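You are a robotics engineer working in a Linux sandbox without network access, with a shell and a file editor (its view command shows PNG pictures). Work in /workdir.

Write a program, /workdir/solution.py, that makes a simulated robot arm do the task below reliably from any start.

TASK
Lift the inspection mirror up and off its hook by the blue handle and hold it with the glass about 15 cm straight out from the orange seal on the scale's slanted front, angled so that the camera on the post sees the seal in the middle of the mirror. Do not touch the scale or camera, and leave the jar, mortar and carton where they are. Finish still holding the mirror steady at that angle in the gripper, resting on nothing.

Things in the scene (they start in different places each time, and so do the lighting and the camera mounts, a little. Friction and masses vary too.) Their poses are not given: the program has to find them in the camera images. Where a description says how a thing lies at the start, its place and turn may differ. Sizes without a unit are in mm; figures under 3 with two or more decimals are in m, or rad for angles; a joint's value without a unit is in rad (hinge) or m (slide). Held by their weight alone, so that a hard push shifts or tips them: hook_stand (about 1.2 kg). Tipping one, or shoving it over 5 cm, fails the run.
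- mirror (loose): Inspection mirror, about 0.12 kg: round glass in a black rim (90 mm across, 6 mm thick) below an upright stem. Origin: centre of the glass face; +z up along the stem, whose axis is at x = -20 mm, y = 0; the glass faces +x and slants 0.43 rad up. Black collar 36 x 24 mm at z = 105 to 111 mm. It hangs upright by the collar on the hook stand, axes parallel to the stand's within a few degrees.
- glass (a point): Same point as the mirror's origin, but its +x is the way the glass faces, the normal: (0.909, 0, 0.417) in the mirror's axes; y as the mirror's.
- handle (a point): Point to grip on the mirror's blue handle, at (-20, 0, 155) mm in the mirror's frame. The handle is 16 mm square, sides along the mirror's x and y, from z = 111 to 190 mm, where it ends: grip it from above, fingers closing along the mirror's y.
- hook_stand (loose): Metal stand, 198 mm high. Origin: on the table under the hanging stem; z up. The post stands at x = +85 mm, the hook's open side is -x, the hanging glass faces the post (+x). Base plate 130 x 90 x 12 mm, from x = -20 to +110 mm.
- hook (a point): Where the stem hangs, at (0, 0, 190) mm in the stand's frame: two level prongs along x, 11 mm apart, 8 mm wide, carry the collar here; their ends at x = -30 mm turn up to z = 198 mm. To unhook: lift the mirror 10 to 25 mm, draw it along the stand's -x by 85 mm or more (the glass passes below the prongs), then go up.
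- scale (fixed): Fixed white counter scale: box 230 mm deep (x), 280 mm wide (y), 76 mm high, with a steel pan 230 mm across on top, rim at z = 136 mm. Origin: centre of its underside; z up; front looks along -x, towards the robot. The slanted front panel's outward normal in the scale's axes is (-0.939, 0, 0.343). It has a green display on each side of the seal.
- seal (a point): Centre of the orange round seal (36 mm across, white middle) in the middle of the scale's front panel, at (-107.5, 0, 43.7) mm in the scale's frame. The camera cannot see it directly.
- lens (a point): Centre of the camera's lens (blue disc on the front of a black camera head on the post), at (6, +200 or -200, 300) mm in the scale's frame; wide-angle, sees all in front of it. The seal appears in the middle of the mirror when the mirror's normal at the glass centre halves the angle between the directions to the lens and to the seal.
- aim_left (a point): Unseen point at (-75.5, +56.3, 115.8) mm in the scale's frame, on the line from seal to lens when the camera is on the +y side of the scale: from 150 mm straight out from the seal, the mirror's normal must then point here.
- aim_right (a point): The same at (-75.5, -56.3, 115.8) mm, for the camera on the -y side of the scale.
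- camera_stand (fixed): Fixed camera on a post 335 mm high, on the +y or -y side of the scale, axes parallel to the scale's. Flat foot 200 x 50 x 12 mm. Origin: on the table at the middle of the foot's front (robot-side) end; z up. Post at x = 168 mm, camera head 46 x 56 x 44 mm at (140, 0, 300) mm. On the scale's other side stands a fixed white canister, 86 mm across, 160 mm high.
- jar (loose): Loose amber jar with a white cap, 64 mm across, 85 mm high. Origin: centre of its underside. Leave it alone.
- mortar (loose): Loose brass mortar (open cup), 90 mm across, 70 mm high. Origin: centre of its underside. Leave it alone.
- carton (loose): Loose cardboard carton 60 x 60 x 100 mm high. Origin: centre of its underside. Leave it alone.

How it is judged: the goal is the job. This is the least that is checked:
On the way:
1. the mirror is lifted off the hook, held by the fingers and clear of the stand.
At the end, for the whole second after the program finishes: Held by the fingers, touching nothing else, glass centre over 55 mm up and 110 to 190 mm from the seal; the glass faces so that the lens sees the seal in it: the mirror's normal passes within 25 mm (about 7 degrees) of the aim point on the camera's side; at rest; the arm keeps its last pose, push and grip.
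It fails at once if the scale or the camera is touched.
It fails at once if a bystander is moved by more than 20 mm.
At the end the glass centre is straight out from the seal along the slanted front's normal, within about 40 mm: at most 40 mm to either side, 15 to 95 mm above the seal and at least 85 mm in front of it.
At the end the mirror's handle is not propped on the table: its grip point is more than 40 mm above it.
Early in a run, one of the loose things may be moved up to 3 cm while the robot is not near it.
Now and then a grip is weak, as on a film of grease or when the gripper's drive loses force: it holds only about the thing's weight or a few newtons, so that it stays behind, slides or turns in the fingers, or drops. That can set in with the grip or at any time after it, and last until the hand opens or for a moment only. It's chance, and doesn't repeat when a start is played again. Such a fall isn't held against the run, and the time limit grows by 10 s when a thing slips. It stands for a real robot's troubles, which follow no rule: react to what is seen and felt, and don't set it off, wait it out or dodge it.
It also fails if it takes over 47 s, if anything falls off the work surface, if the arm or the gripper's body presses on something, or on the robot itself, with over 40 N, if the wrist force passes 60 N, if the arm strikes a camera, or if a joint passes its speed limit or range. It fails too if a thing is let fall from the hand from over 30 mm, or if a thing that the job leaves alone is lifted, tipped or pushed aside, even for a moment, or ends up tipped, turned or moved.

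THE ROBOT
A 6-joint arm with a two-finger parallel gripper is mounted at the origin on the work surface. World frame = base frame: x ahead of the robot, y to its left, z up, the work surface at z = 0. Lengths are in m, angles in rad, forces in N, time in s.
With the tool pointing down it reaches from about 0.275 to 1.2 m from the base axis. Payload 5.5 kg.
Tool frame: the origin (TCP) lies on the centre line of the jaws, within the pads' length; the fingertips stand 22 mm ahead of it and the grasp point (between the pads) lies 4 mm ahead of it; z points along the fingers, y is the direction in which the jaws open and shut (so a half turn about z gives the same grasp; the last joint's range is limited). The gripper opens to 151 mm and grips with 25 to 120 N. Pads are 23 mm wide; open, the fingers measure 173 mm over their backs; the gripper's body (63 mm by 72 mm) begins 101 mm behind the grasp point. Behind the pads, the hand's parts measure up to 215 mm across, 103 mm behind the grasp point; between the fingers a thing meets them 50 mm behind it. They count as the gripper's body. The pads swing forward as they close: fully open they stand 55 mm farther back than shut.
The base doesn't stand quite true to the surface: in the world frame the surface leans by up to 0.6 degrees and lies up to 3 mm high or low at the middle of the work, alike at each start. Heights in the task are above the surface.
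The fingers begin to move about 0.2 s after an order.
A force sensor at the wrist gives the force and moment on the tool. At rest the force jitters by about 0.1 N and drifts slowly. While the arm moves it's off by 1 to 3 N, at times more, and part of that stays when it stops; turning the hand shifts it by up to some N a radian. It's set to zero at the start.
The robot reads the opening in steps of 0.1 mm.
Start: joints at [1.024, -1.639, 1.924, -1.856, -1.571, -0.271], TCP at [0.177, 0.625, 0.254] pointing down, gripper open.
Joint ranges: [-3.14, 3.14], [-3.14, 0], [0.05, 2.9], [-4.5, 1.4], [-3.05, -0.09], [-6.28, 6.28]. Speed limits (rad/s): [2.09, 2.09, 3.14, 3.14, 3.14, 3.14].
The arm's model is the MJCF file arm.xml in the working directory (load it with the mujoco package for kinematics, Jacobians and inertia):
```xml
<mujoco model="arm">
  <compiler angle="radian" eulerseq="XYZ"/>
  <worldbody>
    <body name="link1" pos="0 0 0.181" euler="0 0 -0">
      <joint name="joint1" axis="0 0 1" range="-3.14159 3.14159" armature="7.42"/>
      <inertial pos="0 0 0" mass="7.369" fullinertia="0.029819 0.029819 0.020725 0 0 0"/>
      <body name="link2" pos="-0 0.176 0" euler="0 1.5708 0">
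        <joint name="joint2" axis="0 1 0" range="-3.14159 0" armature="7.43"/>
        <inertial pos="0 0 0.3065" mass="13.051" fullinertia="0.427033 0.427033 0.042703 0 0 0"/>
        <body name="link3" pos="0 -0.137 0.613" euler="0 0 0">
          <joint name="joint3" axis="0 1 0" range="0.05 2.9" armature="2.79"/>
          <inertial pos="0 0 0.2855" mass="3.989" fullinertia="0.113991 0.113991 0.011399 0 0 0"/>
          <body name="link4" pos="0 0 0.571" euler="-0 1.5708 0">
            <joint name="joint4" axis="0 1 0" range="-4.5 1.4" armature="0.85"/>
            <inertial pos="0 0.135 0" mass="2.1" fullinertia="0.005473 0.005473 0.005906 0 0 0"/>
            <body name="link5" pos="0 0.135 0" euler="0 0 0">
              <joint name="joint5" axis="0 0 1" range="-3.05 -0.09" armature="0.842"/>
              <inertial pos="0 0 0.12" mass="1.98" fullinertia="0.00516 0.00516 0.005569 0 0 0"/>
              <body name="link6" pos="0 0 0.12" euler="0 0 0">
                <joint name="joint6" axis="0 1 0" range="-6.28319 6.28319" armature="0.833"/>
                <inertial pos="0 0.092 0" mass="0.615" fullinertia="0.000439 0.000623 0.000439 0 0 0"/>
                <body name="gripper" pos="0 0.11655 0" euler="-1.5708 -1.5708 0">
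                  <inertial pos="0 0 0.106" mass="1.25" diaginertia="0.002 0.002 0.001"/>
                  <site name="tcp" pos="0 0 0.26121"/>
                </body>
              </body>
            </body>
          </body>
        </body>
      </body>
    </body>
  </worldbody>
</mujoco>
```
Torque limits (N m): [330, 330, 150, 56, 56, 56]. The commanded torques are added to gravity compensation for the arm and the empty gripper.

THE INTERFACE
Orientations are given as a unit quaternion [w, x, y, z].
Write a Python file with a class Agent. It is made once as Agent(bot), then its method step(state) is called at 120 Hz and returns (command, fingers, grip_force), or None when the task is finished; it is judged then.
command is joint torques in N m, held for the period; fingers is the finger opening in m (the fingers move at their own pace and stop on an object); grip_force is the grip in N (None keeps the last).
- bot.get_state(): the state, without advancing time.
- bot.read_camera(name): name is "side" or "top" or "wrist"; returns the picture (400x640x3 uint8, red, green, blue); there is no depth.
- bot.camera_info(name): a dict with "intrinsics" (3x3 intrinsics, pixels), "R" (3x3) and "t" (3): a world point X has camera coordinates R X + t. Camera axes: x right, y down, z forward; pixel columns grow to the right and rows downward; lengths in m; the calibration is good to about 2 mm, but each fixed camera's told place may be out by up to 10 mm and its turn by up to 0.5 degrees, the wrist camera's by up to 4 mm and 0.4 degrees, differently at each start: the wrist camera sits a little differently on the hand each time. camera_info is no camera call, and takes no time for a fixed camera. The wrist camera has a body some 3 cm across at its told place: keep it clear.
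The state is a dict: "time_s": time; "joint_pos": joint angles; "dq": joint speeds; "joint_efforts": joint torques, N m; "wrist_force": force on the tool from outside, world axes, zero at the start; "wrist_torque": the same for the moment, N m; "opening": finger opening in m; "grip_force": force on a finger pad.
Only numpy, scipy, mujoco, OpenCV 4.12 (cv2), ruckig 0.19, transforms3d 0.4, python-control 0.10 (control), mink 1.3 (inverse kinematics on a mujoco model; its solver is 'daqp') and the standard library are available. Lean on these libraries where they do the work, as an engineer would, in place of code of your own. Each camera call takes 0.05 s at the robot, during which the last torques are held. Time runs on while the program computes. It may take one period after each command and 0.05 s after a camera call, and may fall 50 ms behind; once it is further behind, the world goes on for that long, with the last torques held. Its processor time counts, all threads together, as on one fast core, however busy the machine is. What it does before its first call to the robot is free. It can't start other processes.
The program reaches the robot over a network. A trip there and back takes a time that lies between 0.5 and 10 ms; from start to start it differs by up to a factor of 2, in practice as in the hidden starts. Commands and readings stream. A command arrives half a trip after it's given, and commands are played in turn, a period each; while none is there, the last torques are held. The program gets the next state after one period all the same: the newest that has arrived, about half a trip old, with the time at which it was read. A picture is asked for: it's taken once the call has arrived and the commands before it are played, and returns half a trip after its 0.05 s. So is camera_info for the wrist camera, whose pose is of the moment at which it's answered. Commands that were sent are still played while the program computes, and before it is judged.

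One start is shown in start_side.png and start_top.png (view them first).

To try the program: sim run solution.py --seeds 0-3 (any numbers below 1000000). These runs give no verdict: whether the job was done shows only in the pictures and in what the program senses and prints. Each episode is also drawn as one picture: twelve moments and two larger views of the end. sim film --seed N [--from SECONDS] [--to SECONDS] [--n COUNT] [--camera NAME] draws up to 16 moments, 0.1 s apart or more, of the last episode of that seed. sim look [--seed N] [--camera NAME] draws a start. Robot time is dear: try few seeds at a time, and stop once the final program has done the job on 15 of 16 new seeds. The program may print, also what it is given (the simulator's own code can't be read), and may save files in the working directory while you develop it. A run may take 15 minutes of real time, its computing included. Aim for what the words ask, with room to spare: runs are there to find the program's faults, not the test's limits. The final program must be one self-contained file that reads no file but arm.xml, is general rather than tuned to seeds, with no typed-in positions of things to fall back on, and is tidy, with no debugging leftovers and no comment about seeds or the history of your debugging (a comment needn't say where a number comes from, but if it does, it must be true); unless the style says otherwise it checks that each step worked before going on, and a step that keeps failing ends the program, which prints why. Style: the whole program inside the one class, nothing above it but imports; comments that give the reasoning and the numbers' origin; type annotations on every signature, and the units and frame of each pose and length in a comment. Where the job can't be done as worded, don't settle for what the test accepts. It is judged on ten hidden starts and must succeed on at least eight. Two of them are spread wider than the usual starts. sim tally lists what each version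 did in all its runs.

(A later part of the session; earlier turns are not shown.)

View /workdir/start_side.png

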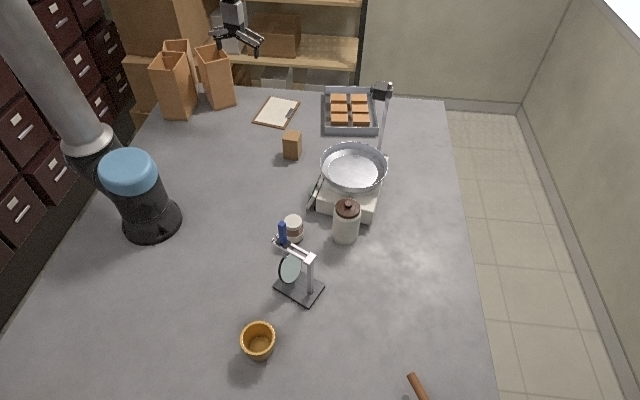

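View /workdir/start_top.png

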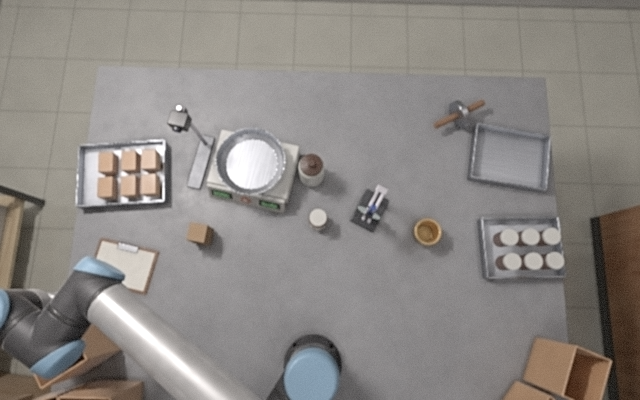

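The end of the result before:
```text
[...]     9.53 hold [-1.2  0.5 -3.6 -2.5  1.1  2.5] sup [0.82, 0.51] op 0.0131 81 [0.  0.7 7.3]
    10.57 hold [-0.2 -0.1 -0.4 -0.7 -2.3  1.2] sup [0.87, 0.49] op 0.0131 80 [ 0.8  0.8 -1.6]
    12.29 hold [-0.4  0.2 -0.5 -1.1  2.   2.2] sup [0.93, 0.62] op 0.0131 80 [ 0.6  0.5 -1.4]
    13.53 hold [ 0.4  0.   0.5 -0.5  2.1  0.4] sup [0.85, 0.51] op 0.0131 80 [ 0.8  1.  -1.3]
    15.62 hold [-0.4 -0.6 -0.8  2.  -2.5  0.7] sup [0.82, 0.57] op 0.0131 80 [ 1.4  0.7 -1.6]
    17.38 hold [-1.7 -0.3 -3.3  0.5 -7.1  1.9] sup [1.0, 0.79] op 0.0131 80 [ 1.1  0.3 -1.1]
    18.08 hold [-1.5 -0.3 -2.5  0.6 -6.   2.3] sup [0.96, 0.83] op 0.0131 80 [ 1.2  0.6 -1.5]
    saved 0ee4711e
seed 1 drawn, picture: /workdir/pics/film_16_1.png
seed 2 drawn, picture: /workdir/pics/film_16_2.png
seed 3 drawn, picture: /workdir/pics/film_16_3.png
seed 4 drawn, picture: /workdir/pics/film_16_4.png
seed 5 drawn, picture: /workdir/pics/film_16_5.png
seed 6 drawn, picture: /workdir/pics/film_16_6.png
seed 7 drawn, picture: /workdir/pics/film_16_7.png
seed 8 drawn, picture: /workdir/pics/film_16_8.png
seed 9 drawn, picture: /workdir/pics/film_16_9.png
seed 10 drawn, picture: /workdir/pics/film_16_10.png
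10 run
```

```bash
cd /workdir; python - <<'E'
import subprocess,cv2,numpy as np
rows=[]
for n in ('922038da','2d30867b','2dc5c4dc','0ee4711e'):
    subprocess.run(['python','dev/show.py',n]); m=cv2.imread('m.png'); rows.append(np.hstack([m[:480,:1440],m[480:960,1440:]]))
cv2.imwrite('m.png',np.vstack(rows))
E
```

View /workdir/m.png

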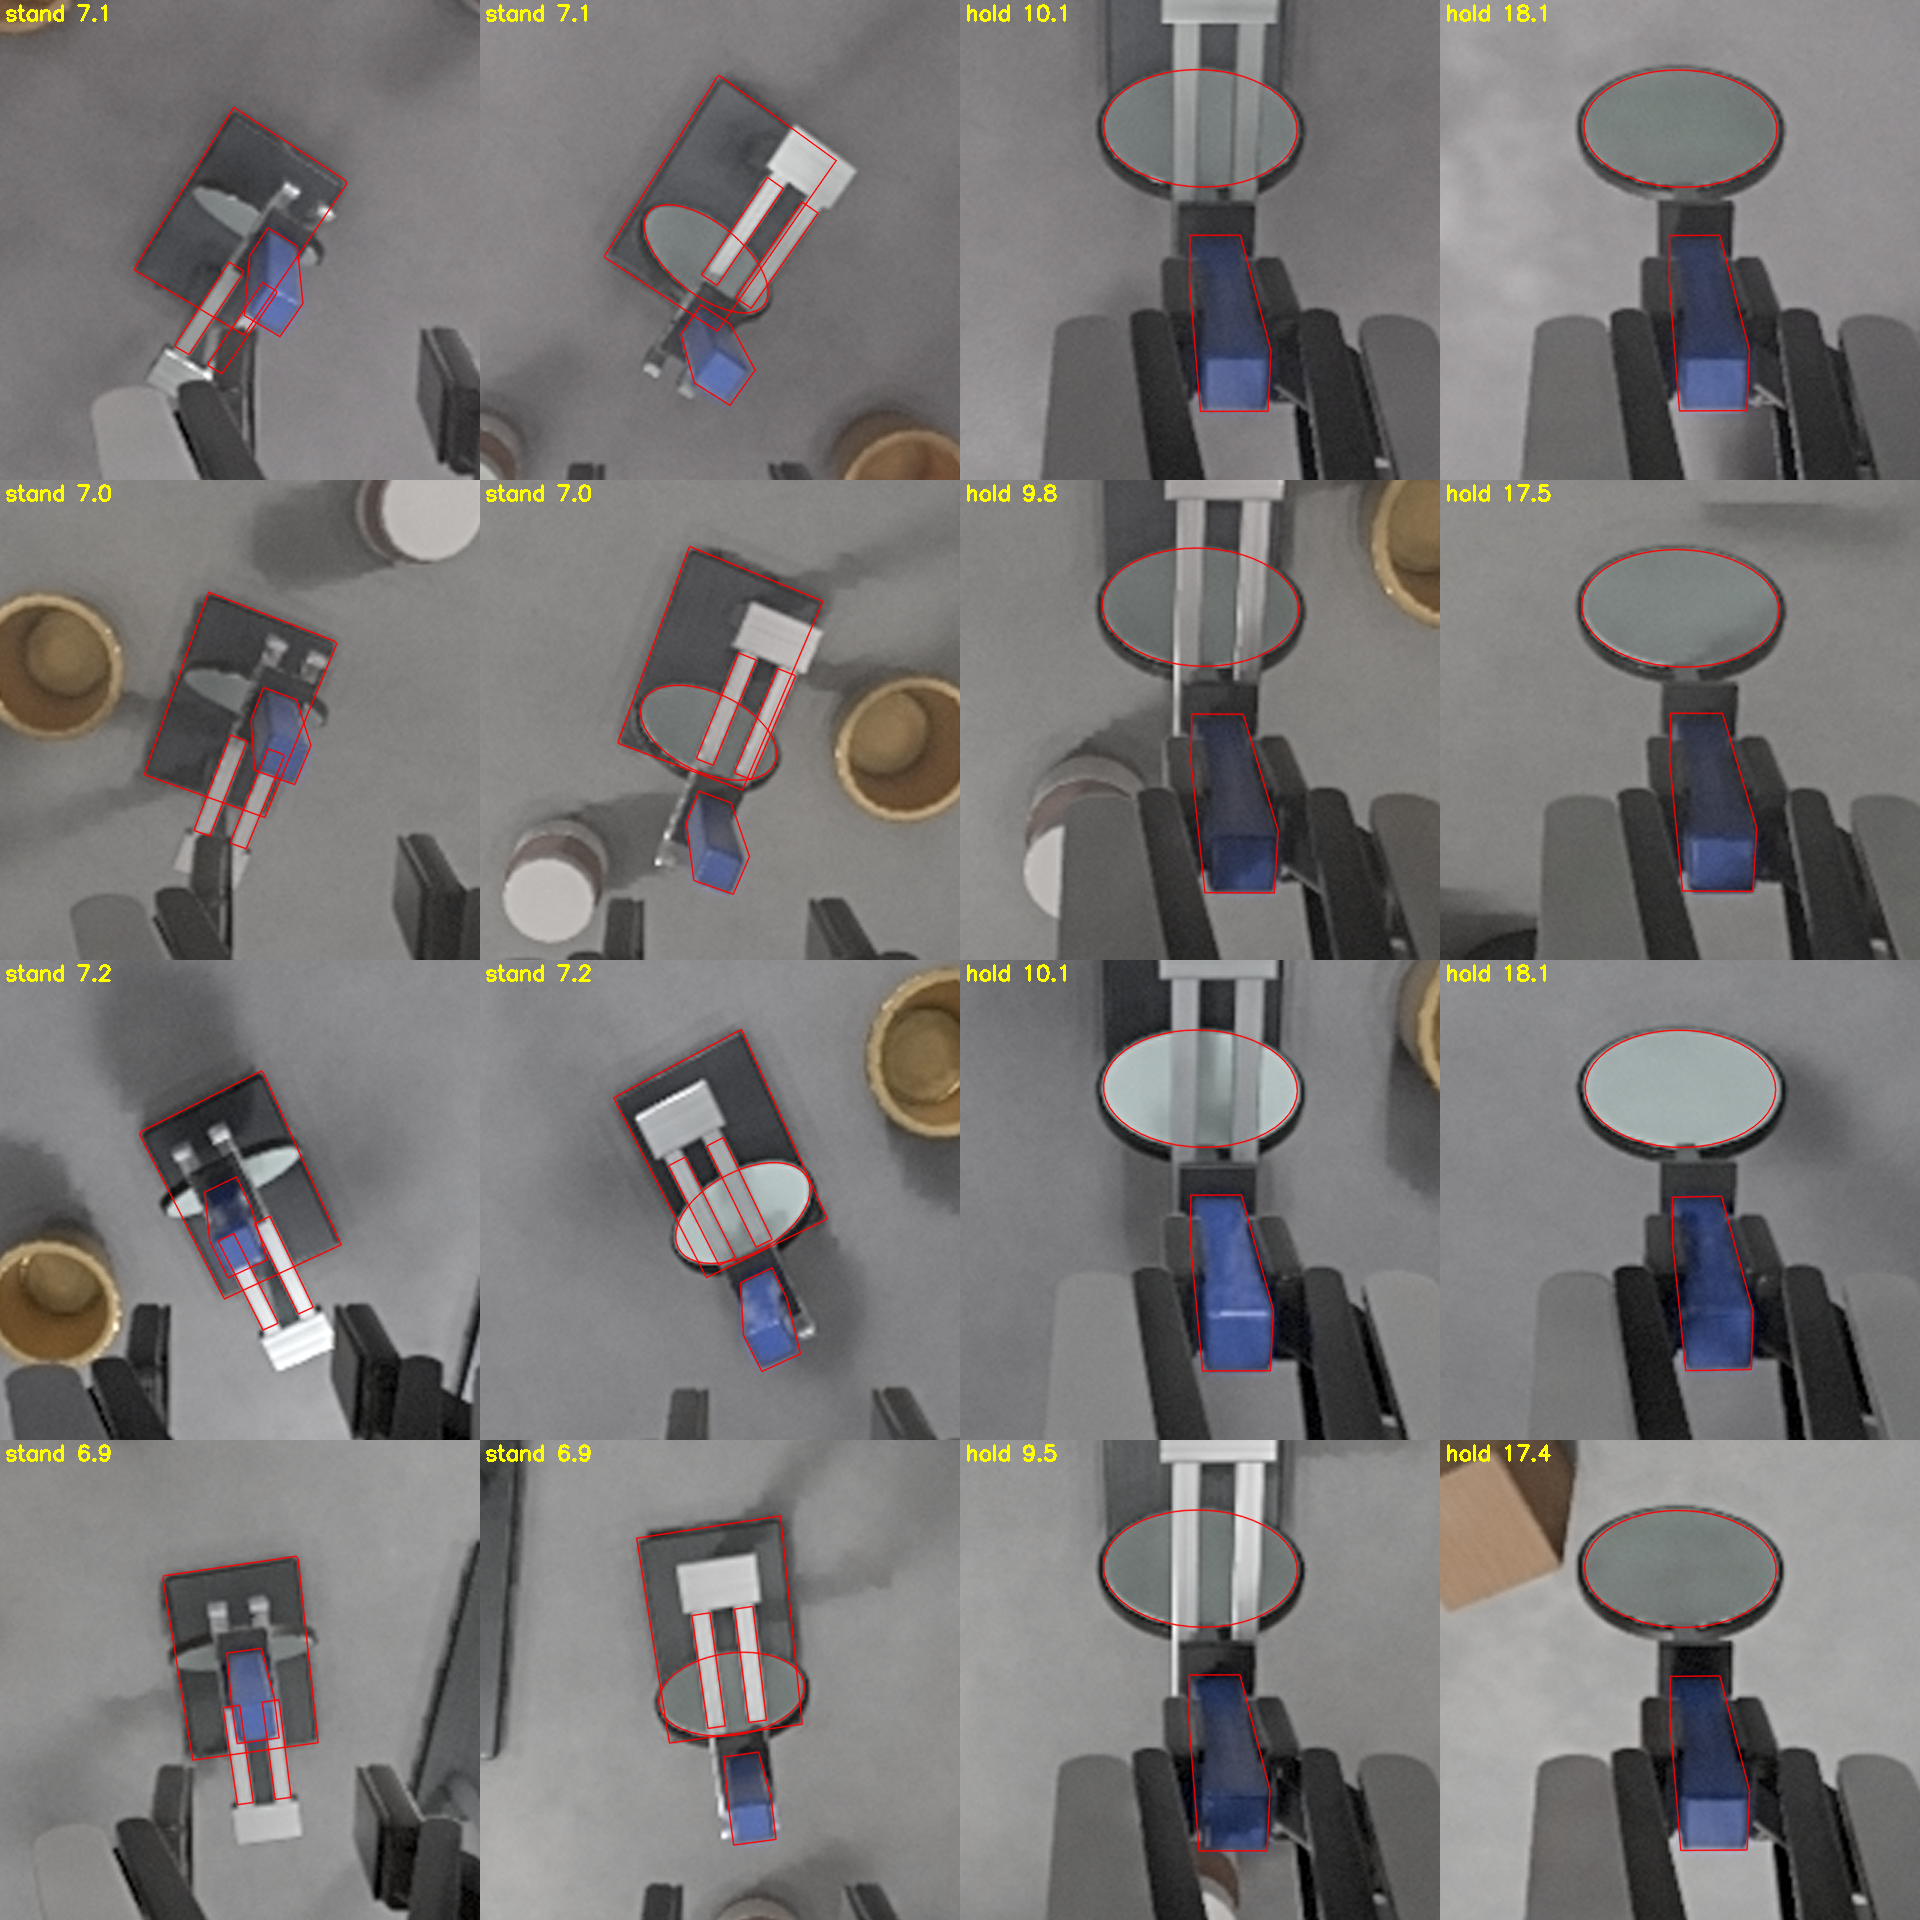

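```bash
cd /workdir; cat > dev/drop.txt <<'E'

B2=Agent
class Agent(B2):
    def _job(s):
        g=super()._job(); next(g)
        td=[12.0,14.3,15.5,17.0][zlib.crc32(b'%f'%s.mount[0,3])%4]
        for _ in g:
            yield
            if len([f for f in s.fits if f[0]=='hold'])>=4 and s.state['time_s']>td and abs(s.dq).max()<1e-9: break
        print('drop',s.state['time_s'])
        s.fingers=0.0175
        yield from s._wait(2.0)
        s.fingers=0.06
        T=s._fk(s.q)
        yield from s._move(s._pose((*T[:2,3],0.375),(np.pi,0,0)))
        yield from s._look('wrist')
E
cat solution.py dev/wrap.txt dev/drop.txt > devsol.py; sim run devsol.py --seeds 0-5 | grep -v "hold\|stand\|side"
```

```text
seed 0: ran (19.96 s)
  peaks (forces smoothed over 0.04 s; joint_speed as a share of its limit): {'wrist_N': 6.48, 'joint_speed': 0.73}
  printed:
    drop 15.525
    saved 78df9e72
seed 1: ran (20.27 s)
  peaks (forces smoothed over 0.04 s; joint_speed as a share of its limit): {'wrist_N': 7.07, 'joint_speed': 0.88}
  printed:
    drop 16.0917
    saved e15cde55
seed 2: ran (20.06 s)
  peaks (forces smoothed over 0.04 s; joint_speed as a share of its limit): {'wrist_N': 7.15, 'joint_speed': 0.75}
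  printed:
    drop 15.6417
    saved 6dfc1545
seed 3: ran (19.87 s)
  peaks (forces smoothed over 0.04 s; joint_speed as a share of its limit): {'wrist_N': 7.37, 'joint_speed': 0.84}
  printed:
    drop 15.6
    saved 1c40e044
seed 4: ran (20.09 s)
  peaks (forces smoothed over 0.04 s; joint_speed as a share of its limit): {'wrist_N': 7.89, 'joint_speed': 0.74}
  printed:
    drop 15.675
    saved 690f8ac7
seed 5: ran (20.31 s)
  peaks (forces smoothed over 0.04 s; joint_speed as a share of its limit): {'wrist_N': 6.83, 'joint_speed': 0.84}
  printed:
    drop 16.0917
    saved 4d79cb8e
seed 0 drawn, picture: /workdir/pics/film_22_0.png
seed 1 drawn, picture: /workdir/pics/film_22_1.png
seed 2 drawn, picture: /workdir/pics/film_22_2.png
seed 3 drawn, picture: /workdir/pics/film_22_3.png
seed 4 drawn, picture: /workdir/pics/film_22_4.png
seed 5 drawn, picture: /workdir/pics/film_22_5.png
6 run
```

```bash
cd /workdir; python - <<'E'
import pickle,cv2,numpy as np
rows=[]
for n in '78df9e72 e15cde55 6dfc1545 1c40e044 690f8ac7 4d79cb8e'.split():
    S=pickle.load(open(f'dev/r_{n}.pkl','rb'))['shots']
    rows.append(np.hstack([s['im'][:330,:,::-1] for s in S[-3:]]))
cv2.imwrite('m.png',np.vstack(rows))
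E
```

View /workdir/m.png

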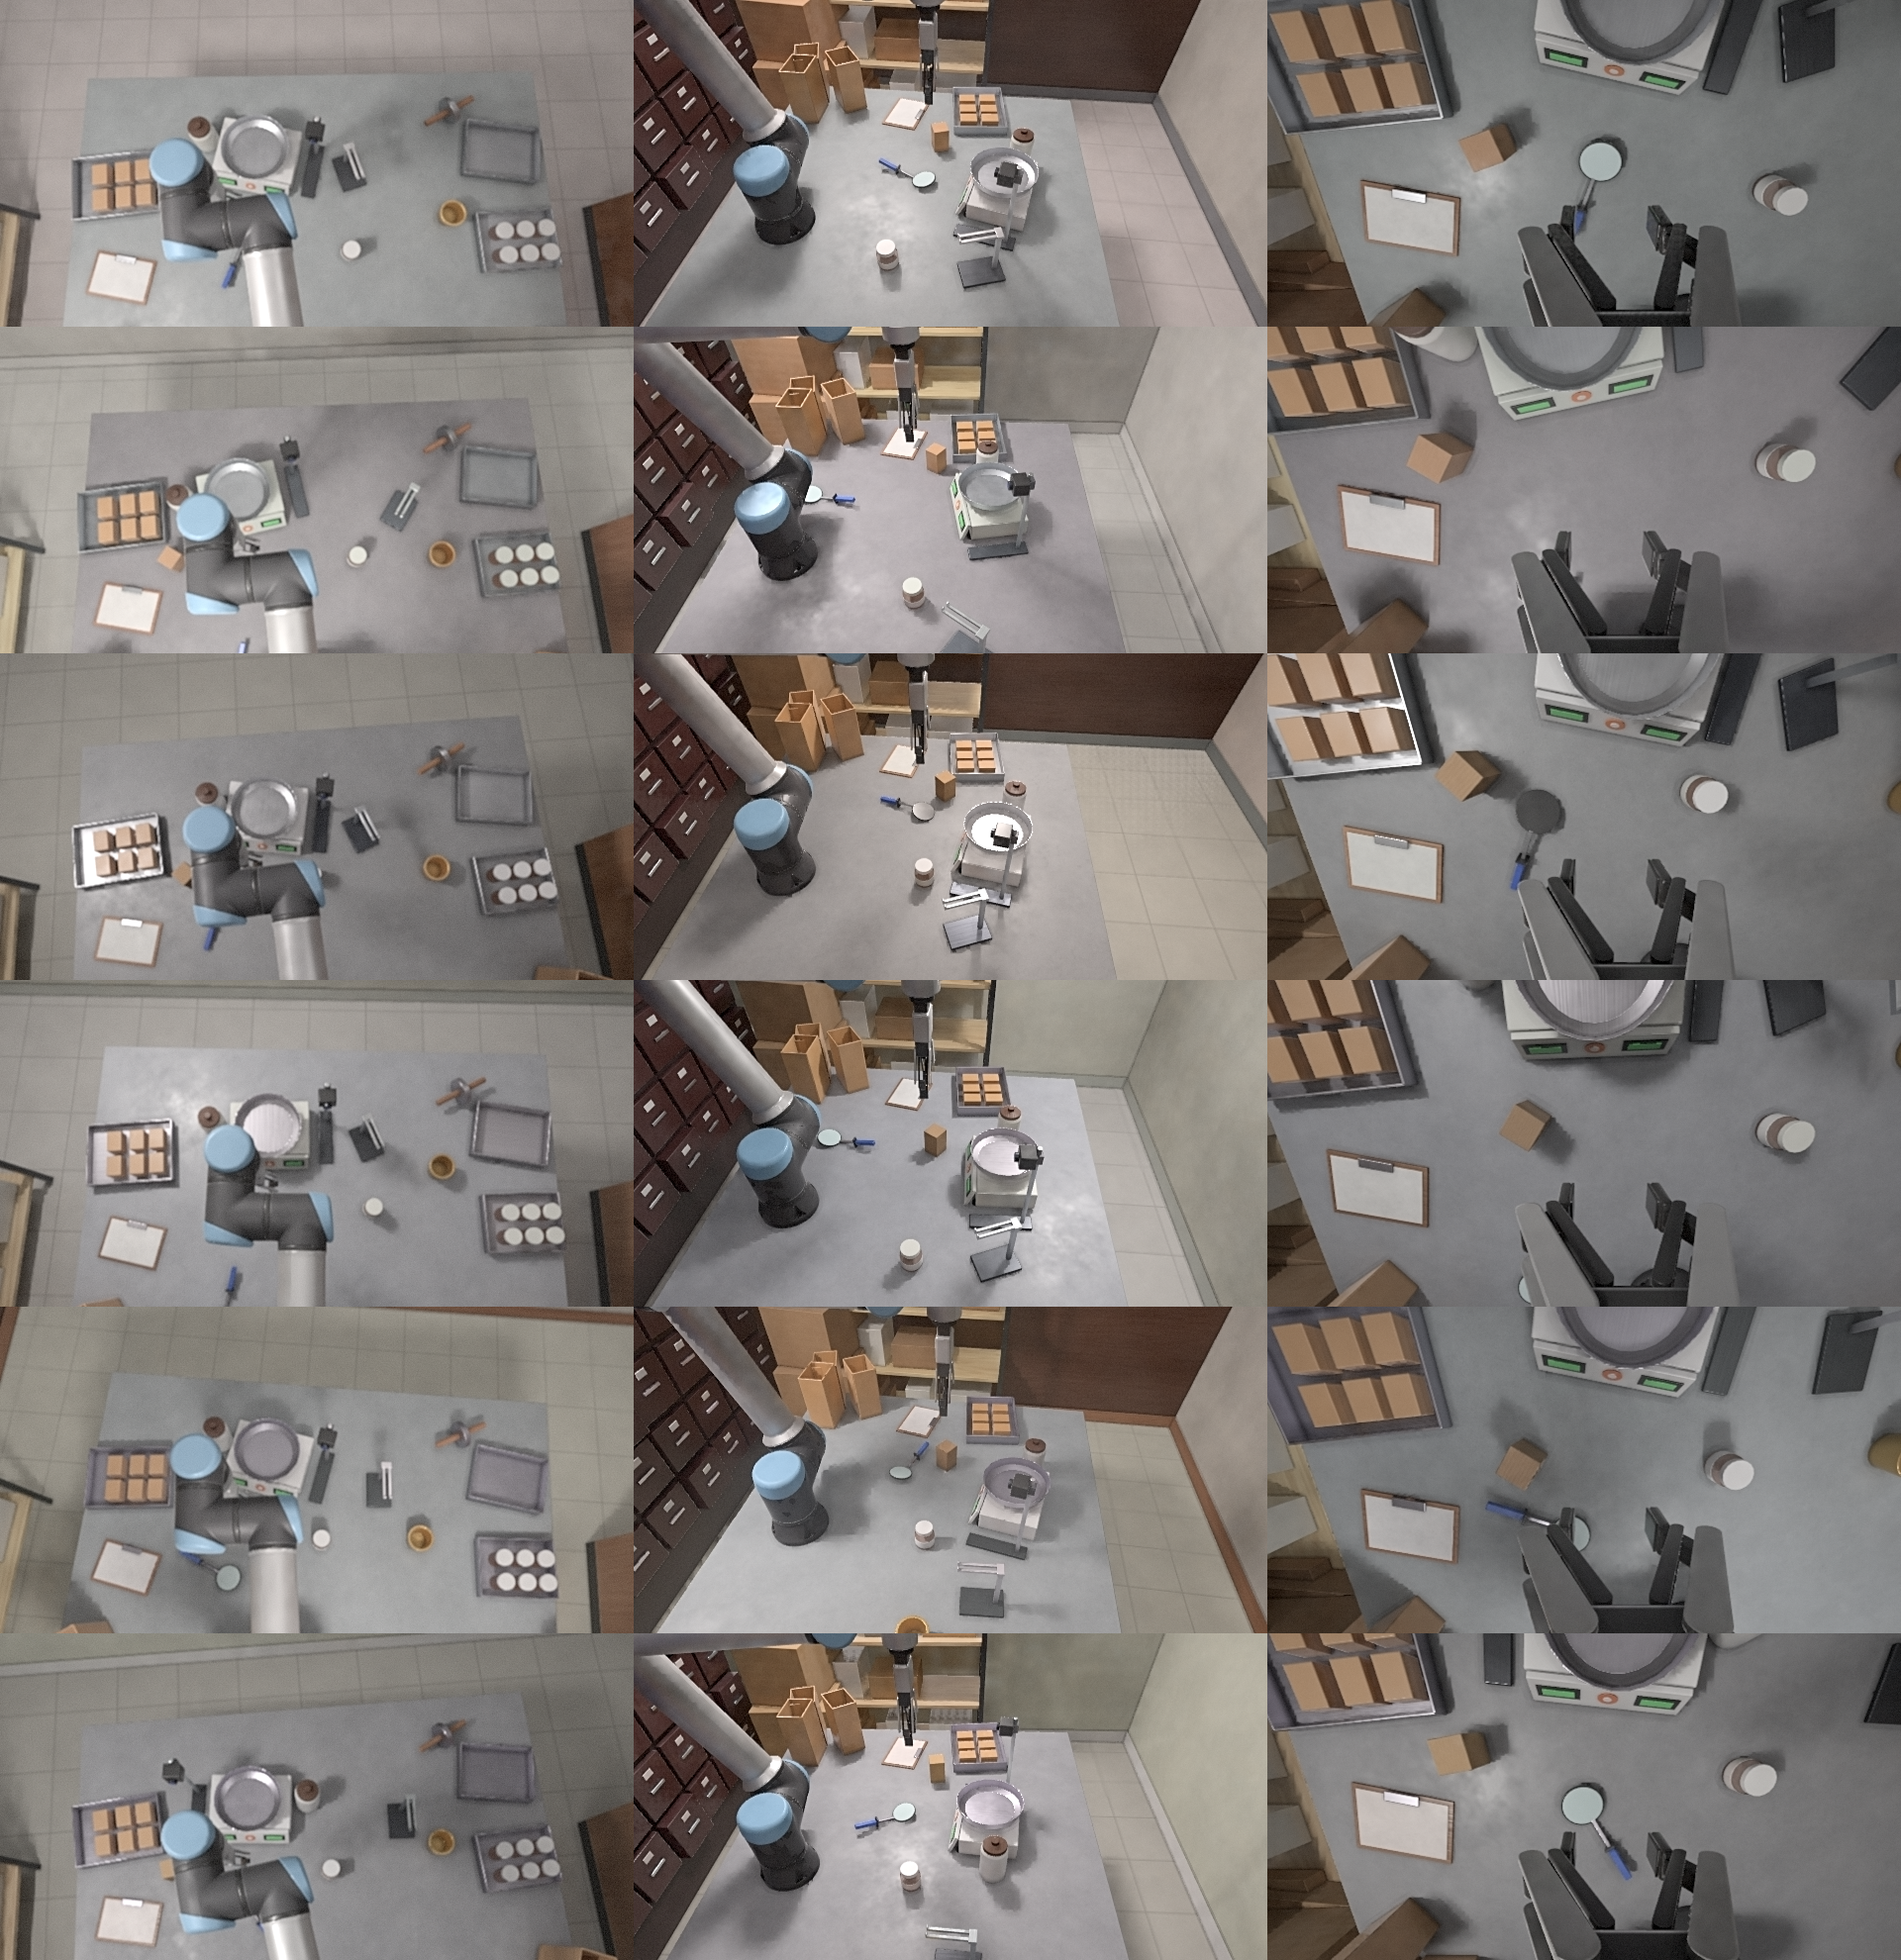

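```bash
cd /workdir; python - <<'E'
import pickle,cv2,numpy as np,glob
np.set_printoptions(precision=2,suppress=True,linewidth=170)
for i in list(range(1,9))+list(range(11,43)):
    im=cv2.GaussianBlur(cv2.imread(f'pics/look_{i}.png').astype('f4'),(0,0),.7); b,g,r=cv2.split(im)
    m=(b-g>14)&(b-g>2*(g-r))
    n,l,st,c=cv2.connectedComponentsWithStats(m.astype('u1'))
    o=np.argsort(-st[1:,4])[:3]+1
    print(i,[(int(st[k,4]),c[k].round().tolist()) for k in o],'cap',im[378,318][::-1].round(), 'green',(g-np.maximum(r,b)).max().round())
D=pickle.load(open('dev/r_922038da.pkl','rb'));L=D['log']
for r in L[(L[:,0]>7.5)&(L[:,0]<13)][::10]: print(round(r[0],2),r[13:16],r[19].round(4),r[20].round())
S=pickle.load(open('dev/r_4d79cb8e.pkl','rb'))['shots'];S2=pickle.load(open('dev/r_6dfc1545.pkl','rb'))['shots']
z=lambda im:cv2.resize(im[...,::-1],(640,640),interpolation=cv2.INTER_CUBIC)
cv2.imwrite('m.png',np.hstack([z(S[-1]['im'][140:260,280:400]),z(S[-2]['im'][140:230,210:300]),z(S2[-1]['im'][130:250,210:330])]))
E
```

View /workdir/m.png

```text
1 [(99, [362.0, 166.0]), (11, [316.0, 143.0])] cap [150. 175. 195.] green 40.0
2 [(129, [409.0, 179.0]), (20, [295.0, 135.0])] cap [178. 207. 227.] green 39.0
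3 [(89, [378.0, 174.0])] cap [ 97. 115. 130.] green 29.0
4 [(83, [383.0, 155.0])] cap [121. 142. 158.] green 25.0
5 [(106, [393.0, 181.0]), (10, [328.0, 142.0])] cap [167. 193. 213.] green 33.0
6 [(116, [420.0, 185.0]), (3, [174.0, 151.0])] cap [138. 164. 183.] green 38.0
7 [(62, [363.0, 202.0])] cap [119. 140. 156.] green 32.0
8 [(98, [434.0, 226.0])] cap [122. 144. 163.] green 26.0
11 [(65, [360.0, 175.0])] cap [133. 157. 173.] green 36.0
12 [(93, [409.0, 209.0])] cap [144. 168. 186.] green 38.0
13 [(98, [371.0, 171.0]), (1, [317.0, 141.0])] cap [137. 160. 178.] green 24.0
14 [(88, [389.0, 221.0])] cap [163. 190. 209.] green 38.0
15 [(60, [402.0, 216.0])] cap [127. 150. 168.] green 27.0
16 [(90, [434.0, 201.0])] cap [ 87. 103. 117.] green 29.0
17 [(56, [387.0, 208.0])] cap [111. 132. 149.] green 21.0
18 [(51, [394.0, 184.0])] cap [136. 158. 175.] green 20.0
19 [(83, [365.0, 162.0])] cap [132. 156. 174.] green 32.0
20 [(90, [392.0, 198.0])] cap [143. 167. 187.] green 37.0
21 [(104, [375.0, 203.0]), (8, [222.0, 109.0])] cap [138. 163. 181.] green 35.0
22 [(65, [369.0, 162.0])] cap [122. 144. 161.] green 22.0
23 [(86, [398.0, 220.0])] cap [147. 170. 191.] green 35.0
24 [(94, [637.0, 390.0]), (52, [382.0, 214.0])] cap [114. 133. 147.] green 17.0
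25 [(105, [420.0, 231.0])] cap [133. 155. 174.] green 31.0
26 [(68, [420.0, 168.0])] cap [124. 147. 165.] green 25.0
27 [(69, [377.0, 226.0])] cap [115. 133. 149.] green 28.0
28 [(49, [411.0, 213.0])] cap [127. 149. 168.] green 22.0
29 [(92, [410.0, 214.0]), (10, [216.0, 149.0])] cap [126. 146. 163.] green 31.0
30 [(95, [434.0, 178.0])] cap [118. 140. 157.] green 25.0
31 [(49, [382.0, 171.0])] cap [125. 148. 166.] green 22.0
32 [(107, [447.0, 199.0])] cap [129. 152. 168.] green 24.0
33 [(59, [369.0, 221.0])] cap [128. 150. 167.] green 32.0
34 [(124, [397.0, 180.0]), (12, [353.0, 142.0])] cap [162. 187. 207.] green 41.0
35 [(111, [426.0, 179.0])] cap [ 99. 117. 131.] green 30.0
36 [(115, [409.0, 161.0]), (17, [314.0, 135.0])] cap [171. 199. 222.] green 38.0
37 [(57, [402.0, 217.0])] cap [115. 134. 150.] green 14.0
38 [(137, [452.0, 195.0]), (9, [237.0, 141.0])] cap [171. 197. 217.] green 39.0
39 [(629, [622.0, 391.0]), (91, [434.0, 187.0])] cap [112. 132. 150.] green 19.0
40 [(114, [398.0, 175.0])] cap [134. 158. 176.] green 35.0
41 [(54, [382.0, 183.0])] cap [129. 152. 170.] green 25.0
42 [(39, [392.0, 190.0])] cap [118. 138. 154.] green 19.0
7.51 [-3.38 -0.43  0.58] 0.045 0.0
7.59 [-3.62  0.42 -0.37] 0.045 0.0
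7.68 [-2.98 -0.5   0.06] 0.045 0.0
7.76 [-3.08 -0.44  0.94] 0.045 0.0
7.84 [-3.57  1.39  0.31] 0.045 0.0
7.92 [-3.56  0.88  0.08] 0.045 0.0
8.01 [-3.42  1.09  0.06] 0.045 0.0
8.09 [-3.48  1.04  0.92] 0.045 0.0
8.18 [-3.47  1.27  1.15] 0.045 0.0
8.26 [-3.62  0.86  0.87] 0.045 0.0
8.34 [-3.29  0.58  0.65] 0.045 0.0
8.43 [-3.2   0.92  0.49] 0.045 0.0
8.51 [-3.21  0.93 -0.09] 0.045 0.0
8.59 [-3.65  1.66 -0.33] 0.045 0.0
8.68 [-3.72  1.06 -0.61] 0.045 0.0
8.76 [-2.71  1.04 -0.04] 0.045 0.0
8.84 [-3.03  0.33  0.44] 0.045 0.0
8.93 [-4.29  1.31 -0.87] 0.045 0.0
9.01 [-3.91  1.   -1.54] 0.045 0.0
9.09 [-3.5   0.92 -1.08] 0.045 0.0
9.18 [-3.07  1.06 -0.72] 0.045 0.0
9.26 [-3.33  1.25 -0.16] 0.045 0.0
9.34 [-3.56  1.04  0.12] 0.045 0.0
9.43 [-3.55  1.43  0.01] 0.045 0.0
9.51 [-3.48  1.08 -0.01] 0.045 0.0
9.59 [-3.36  1.18 -0.05] 0.0412 0.0
9.68 [-3.26  1.34  0.08] 0.028 0.0
9.76 [-3.76  6.51 18.08] 0.015 28.0
9.84 [-3.8   1.76  4.46] 0.0131 81.0
9.93 [-3.88  1.96  5.75] 0.0131 81.0
10.01 [-3.73  2.06  6.61] 0.0131 81.0
10.14 [-3.73  1.89  6.67] 0.0131 81.0
10.22 [-2.72  0.63  0.98] 0.0131 80.0
10.31 [-3.33  0.99 -2.05] 0.0131 80.0
10.39 [-3.44  1.   -1.92] 0.0131 80.0
10.48 [-2.95  0.91 -1.72] 0.0131 80.0
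10.56 [-3.4   0.66 -1.88] 0.0131 80.0
10.64 [-3.22  0.55 -1.31] 0.0131 80.0
10.72 [-3.46  0.88 -1.35] 0.0131 80.0
10.81 [-3.54  1.1  -1.18] 0.0131 80.0
10.89 [-3.3   1.22 -1.35] 0.0131 80.0
10.98 [-3.09  1.04 -1.12] 0.0131 80.0
11.12 [-3.22  1.02 -1.37] 0.0131 80.0
11.2 [-2.91  1.   -1.51] 0.0131 80.0
11.28 [-2.73  0.78 -1.53] 0.0131 80.0
11.37 [-2.49  0.91 -1.27] 0.0131 80.0
11.45 [-2.67  0.36 -1.94] 0.0131 80.0
11.53 [-2.9   0.15 -1.52] 0.0131 80.0
11.62 [-4.15  0.89 -1.71] 0.0131 80.0
11.7 [-3.72  0.88 -2.09] 0.0131 80.0
11.78 [-2.81  1.19 -1.76] 0.0131 80.0
11.87 [-3.83  1.08 -1.  ] 0.0131 80.0
11.95 [-2.97  0.71 -0.73] 0.0131 80.0
12.03 [-2.62  0.76 -1.15] 0.0131 80.0
12.12 [-2.94  1.43 -1.86] 0.0131 80.0
12.2 [-3.4   1.66 -1.05] 0.0131 80.0
12.28 [-3.51  1.21 -1.37] 0.0131 80.0
12.37 [-3.98  1.16 -1.41] 0.0131 80.0
12.45 [-3.68  1.39 -0.64] 0.0131 80.0
12.53 [-3.82  1.27 -0.84] 0.0131 80.0
12.62 [-3.31  1.3  -0.95] 0.0131 80.0
12.7 [-3.32  1.27 -0.92] 0.0131 80.0
12.83 [-3.44  1.16 -1.33] 0.0131 80.0
12.92 [-3.47  1.18 -1.29] 0.0131 80.0
```

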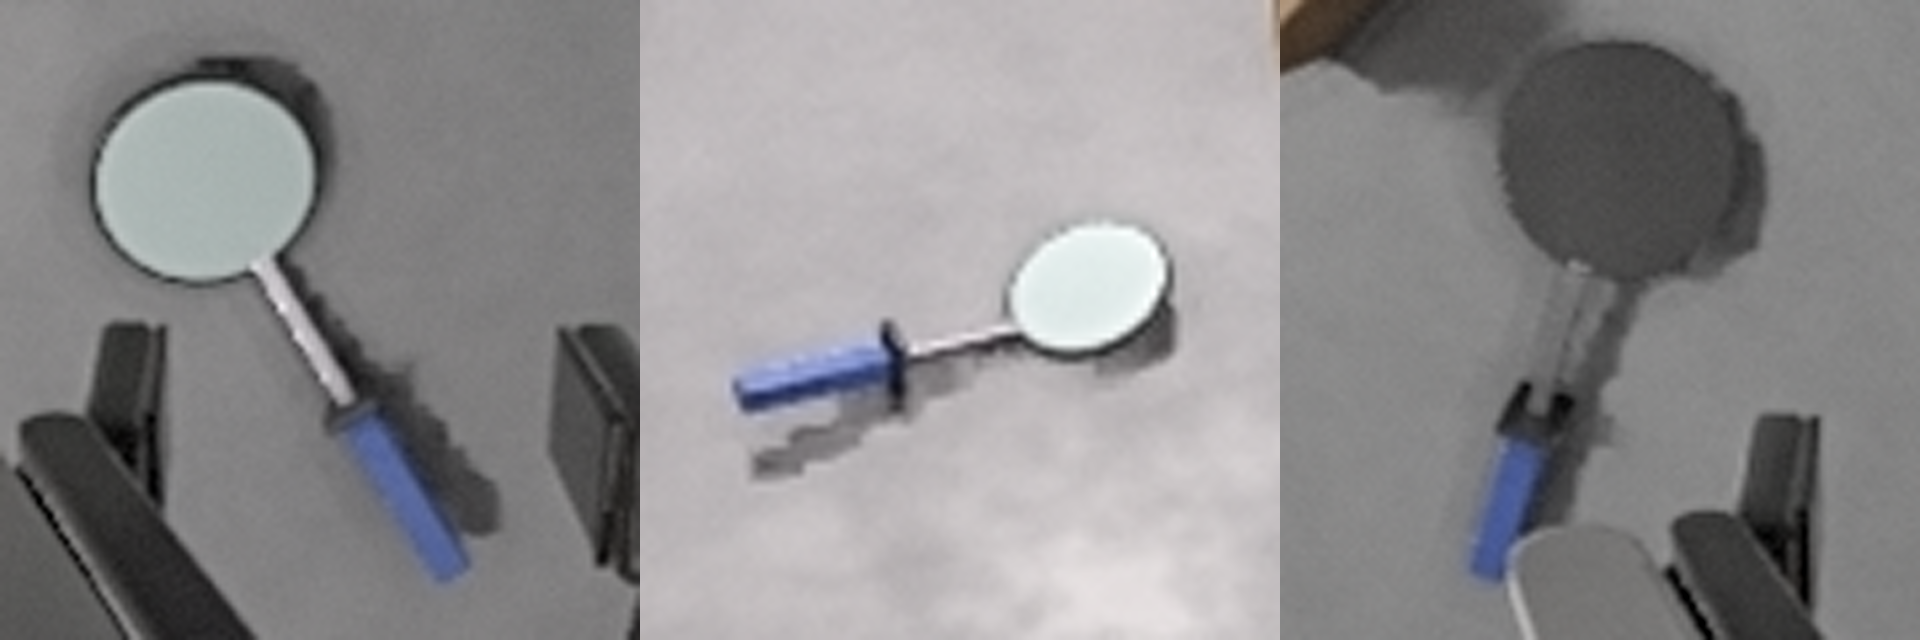

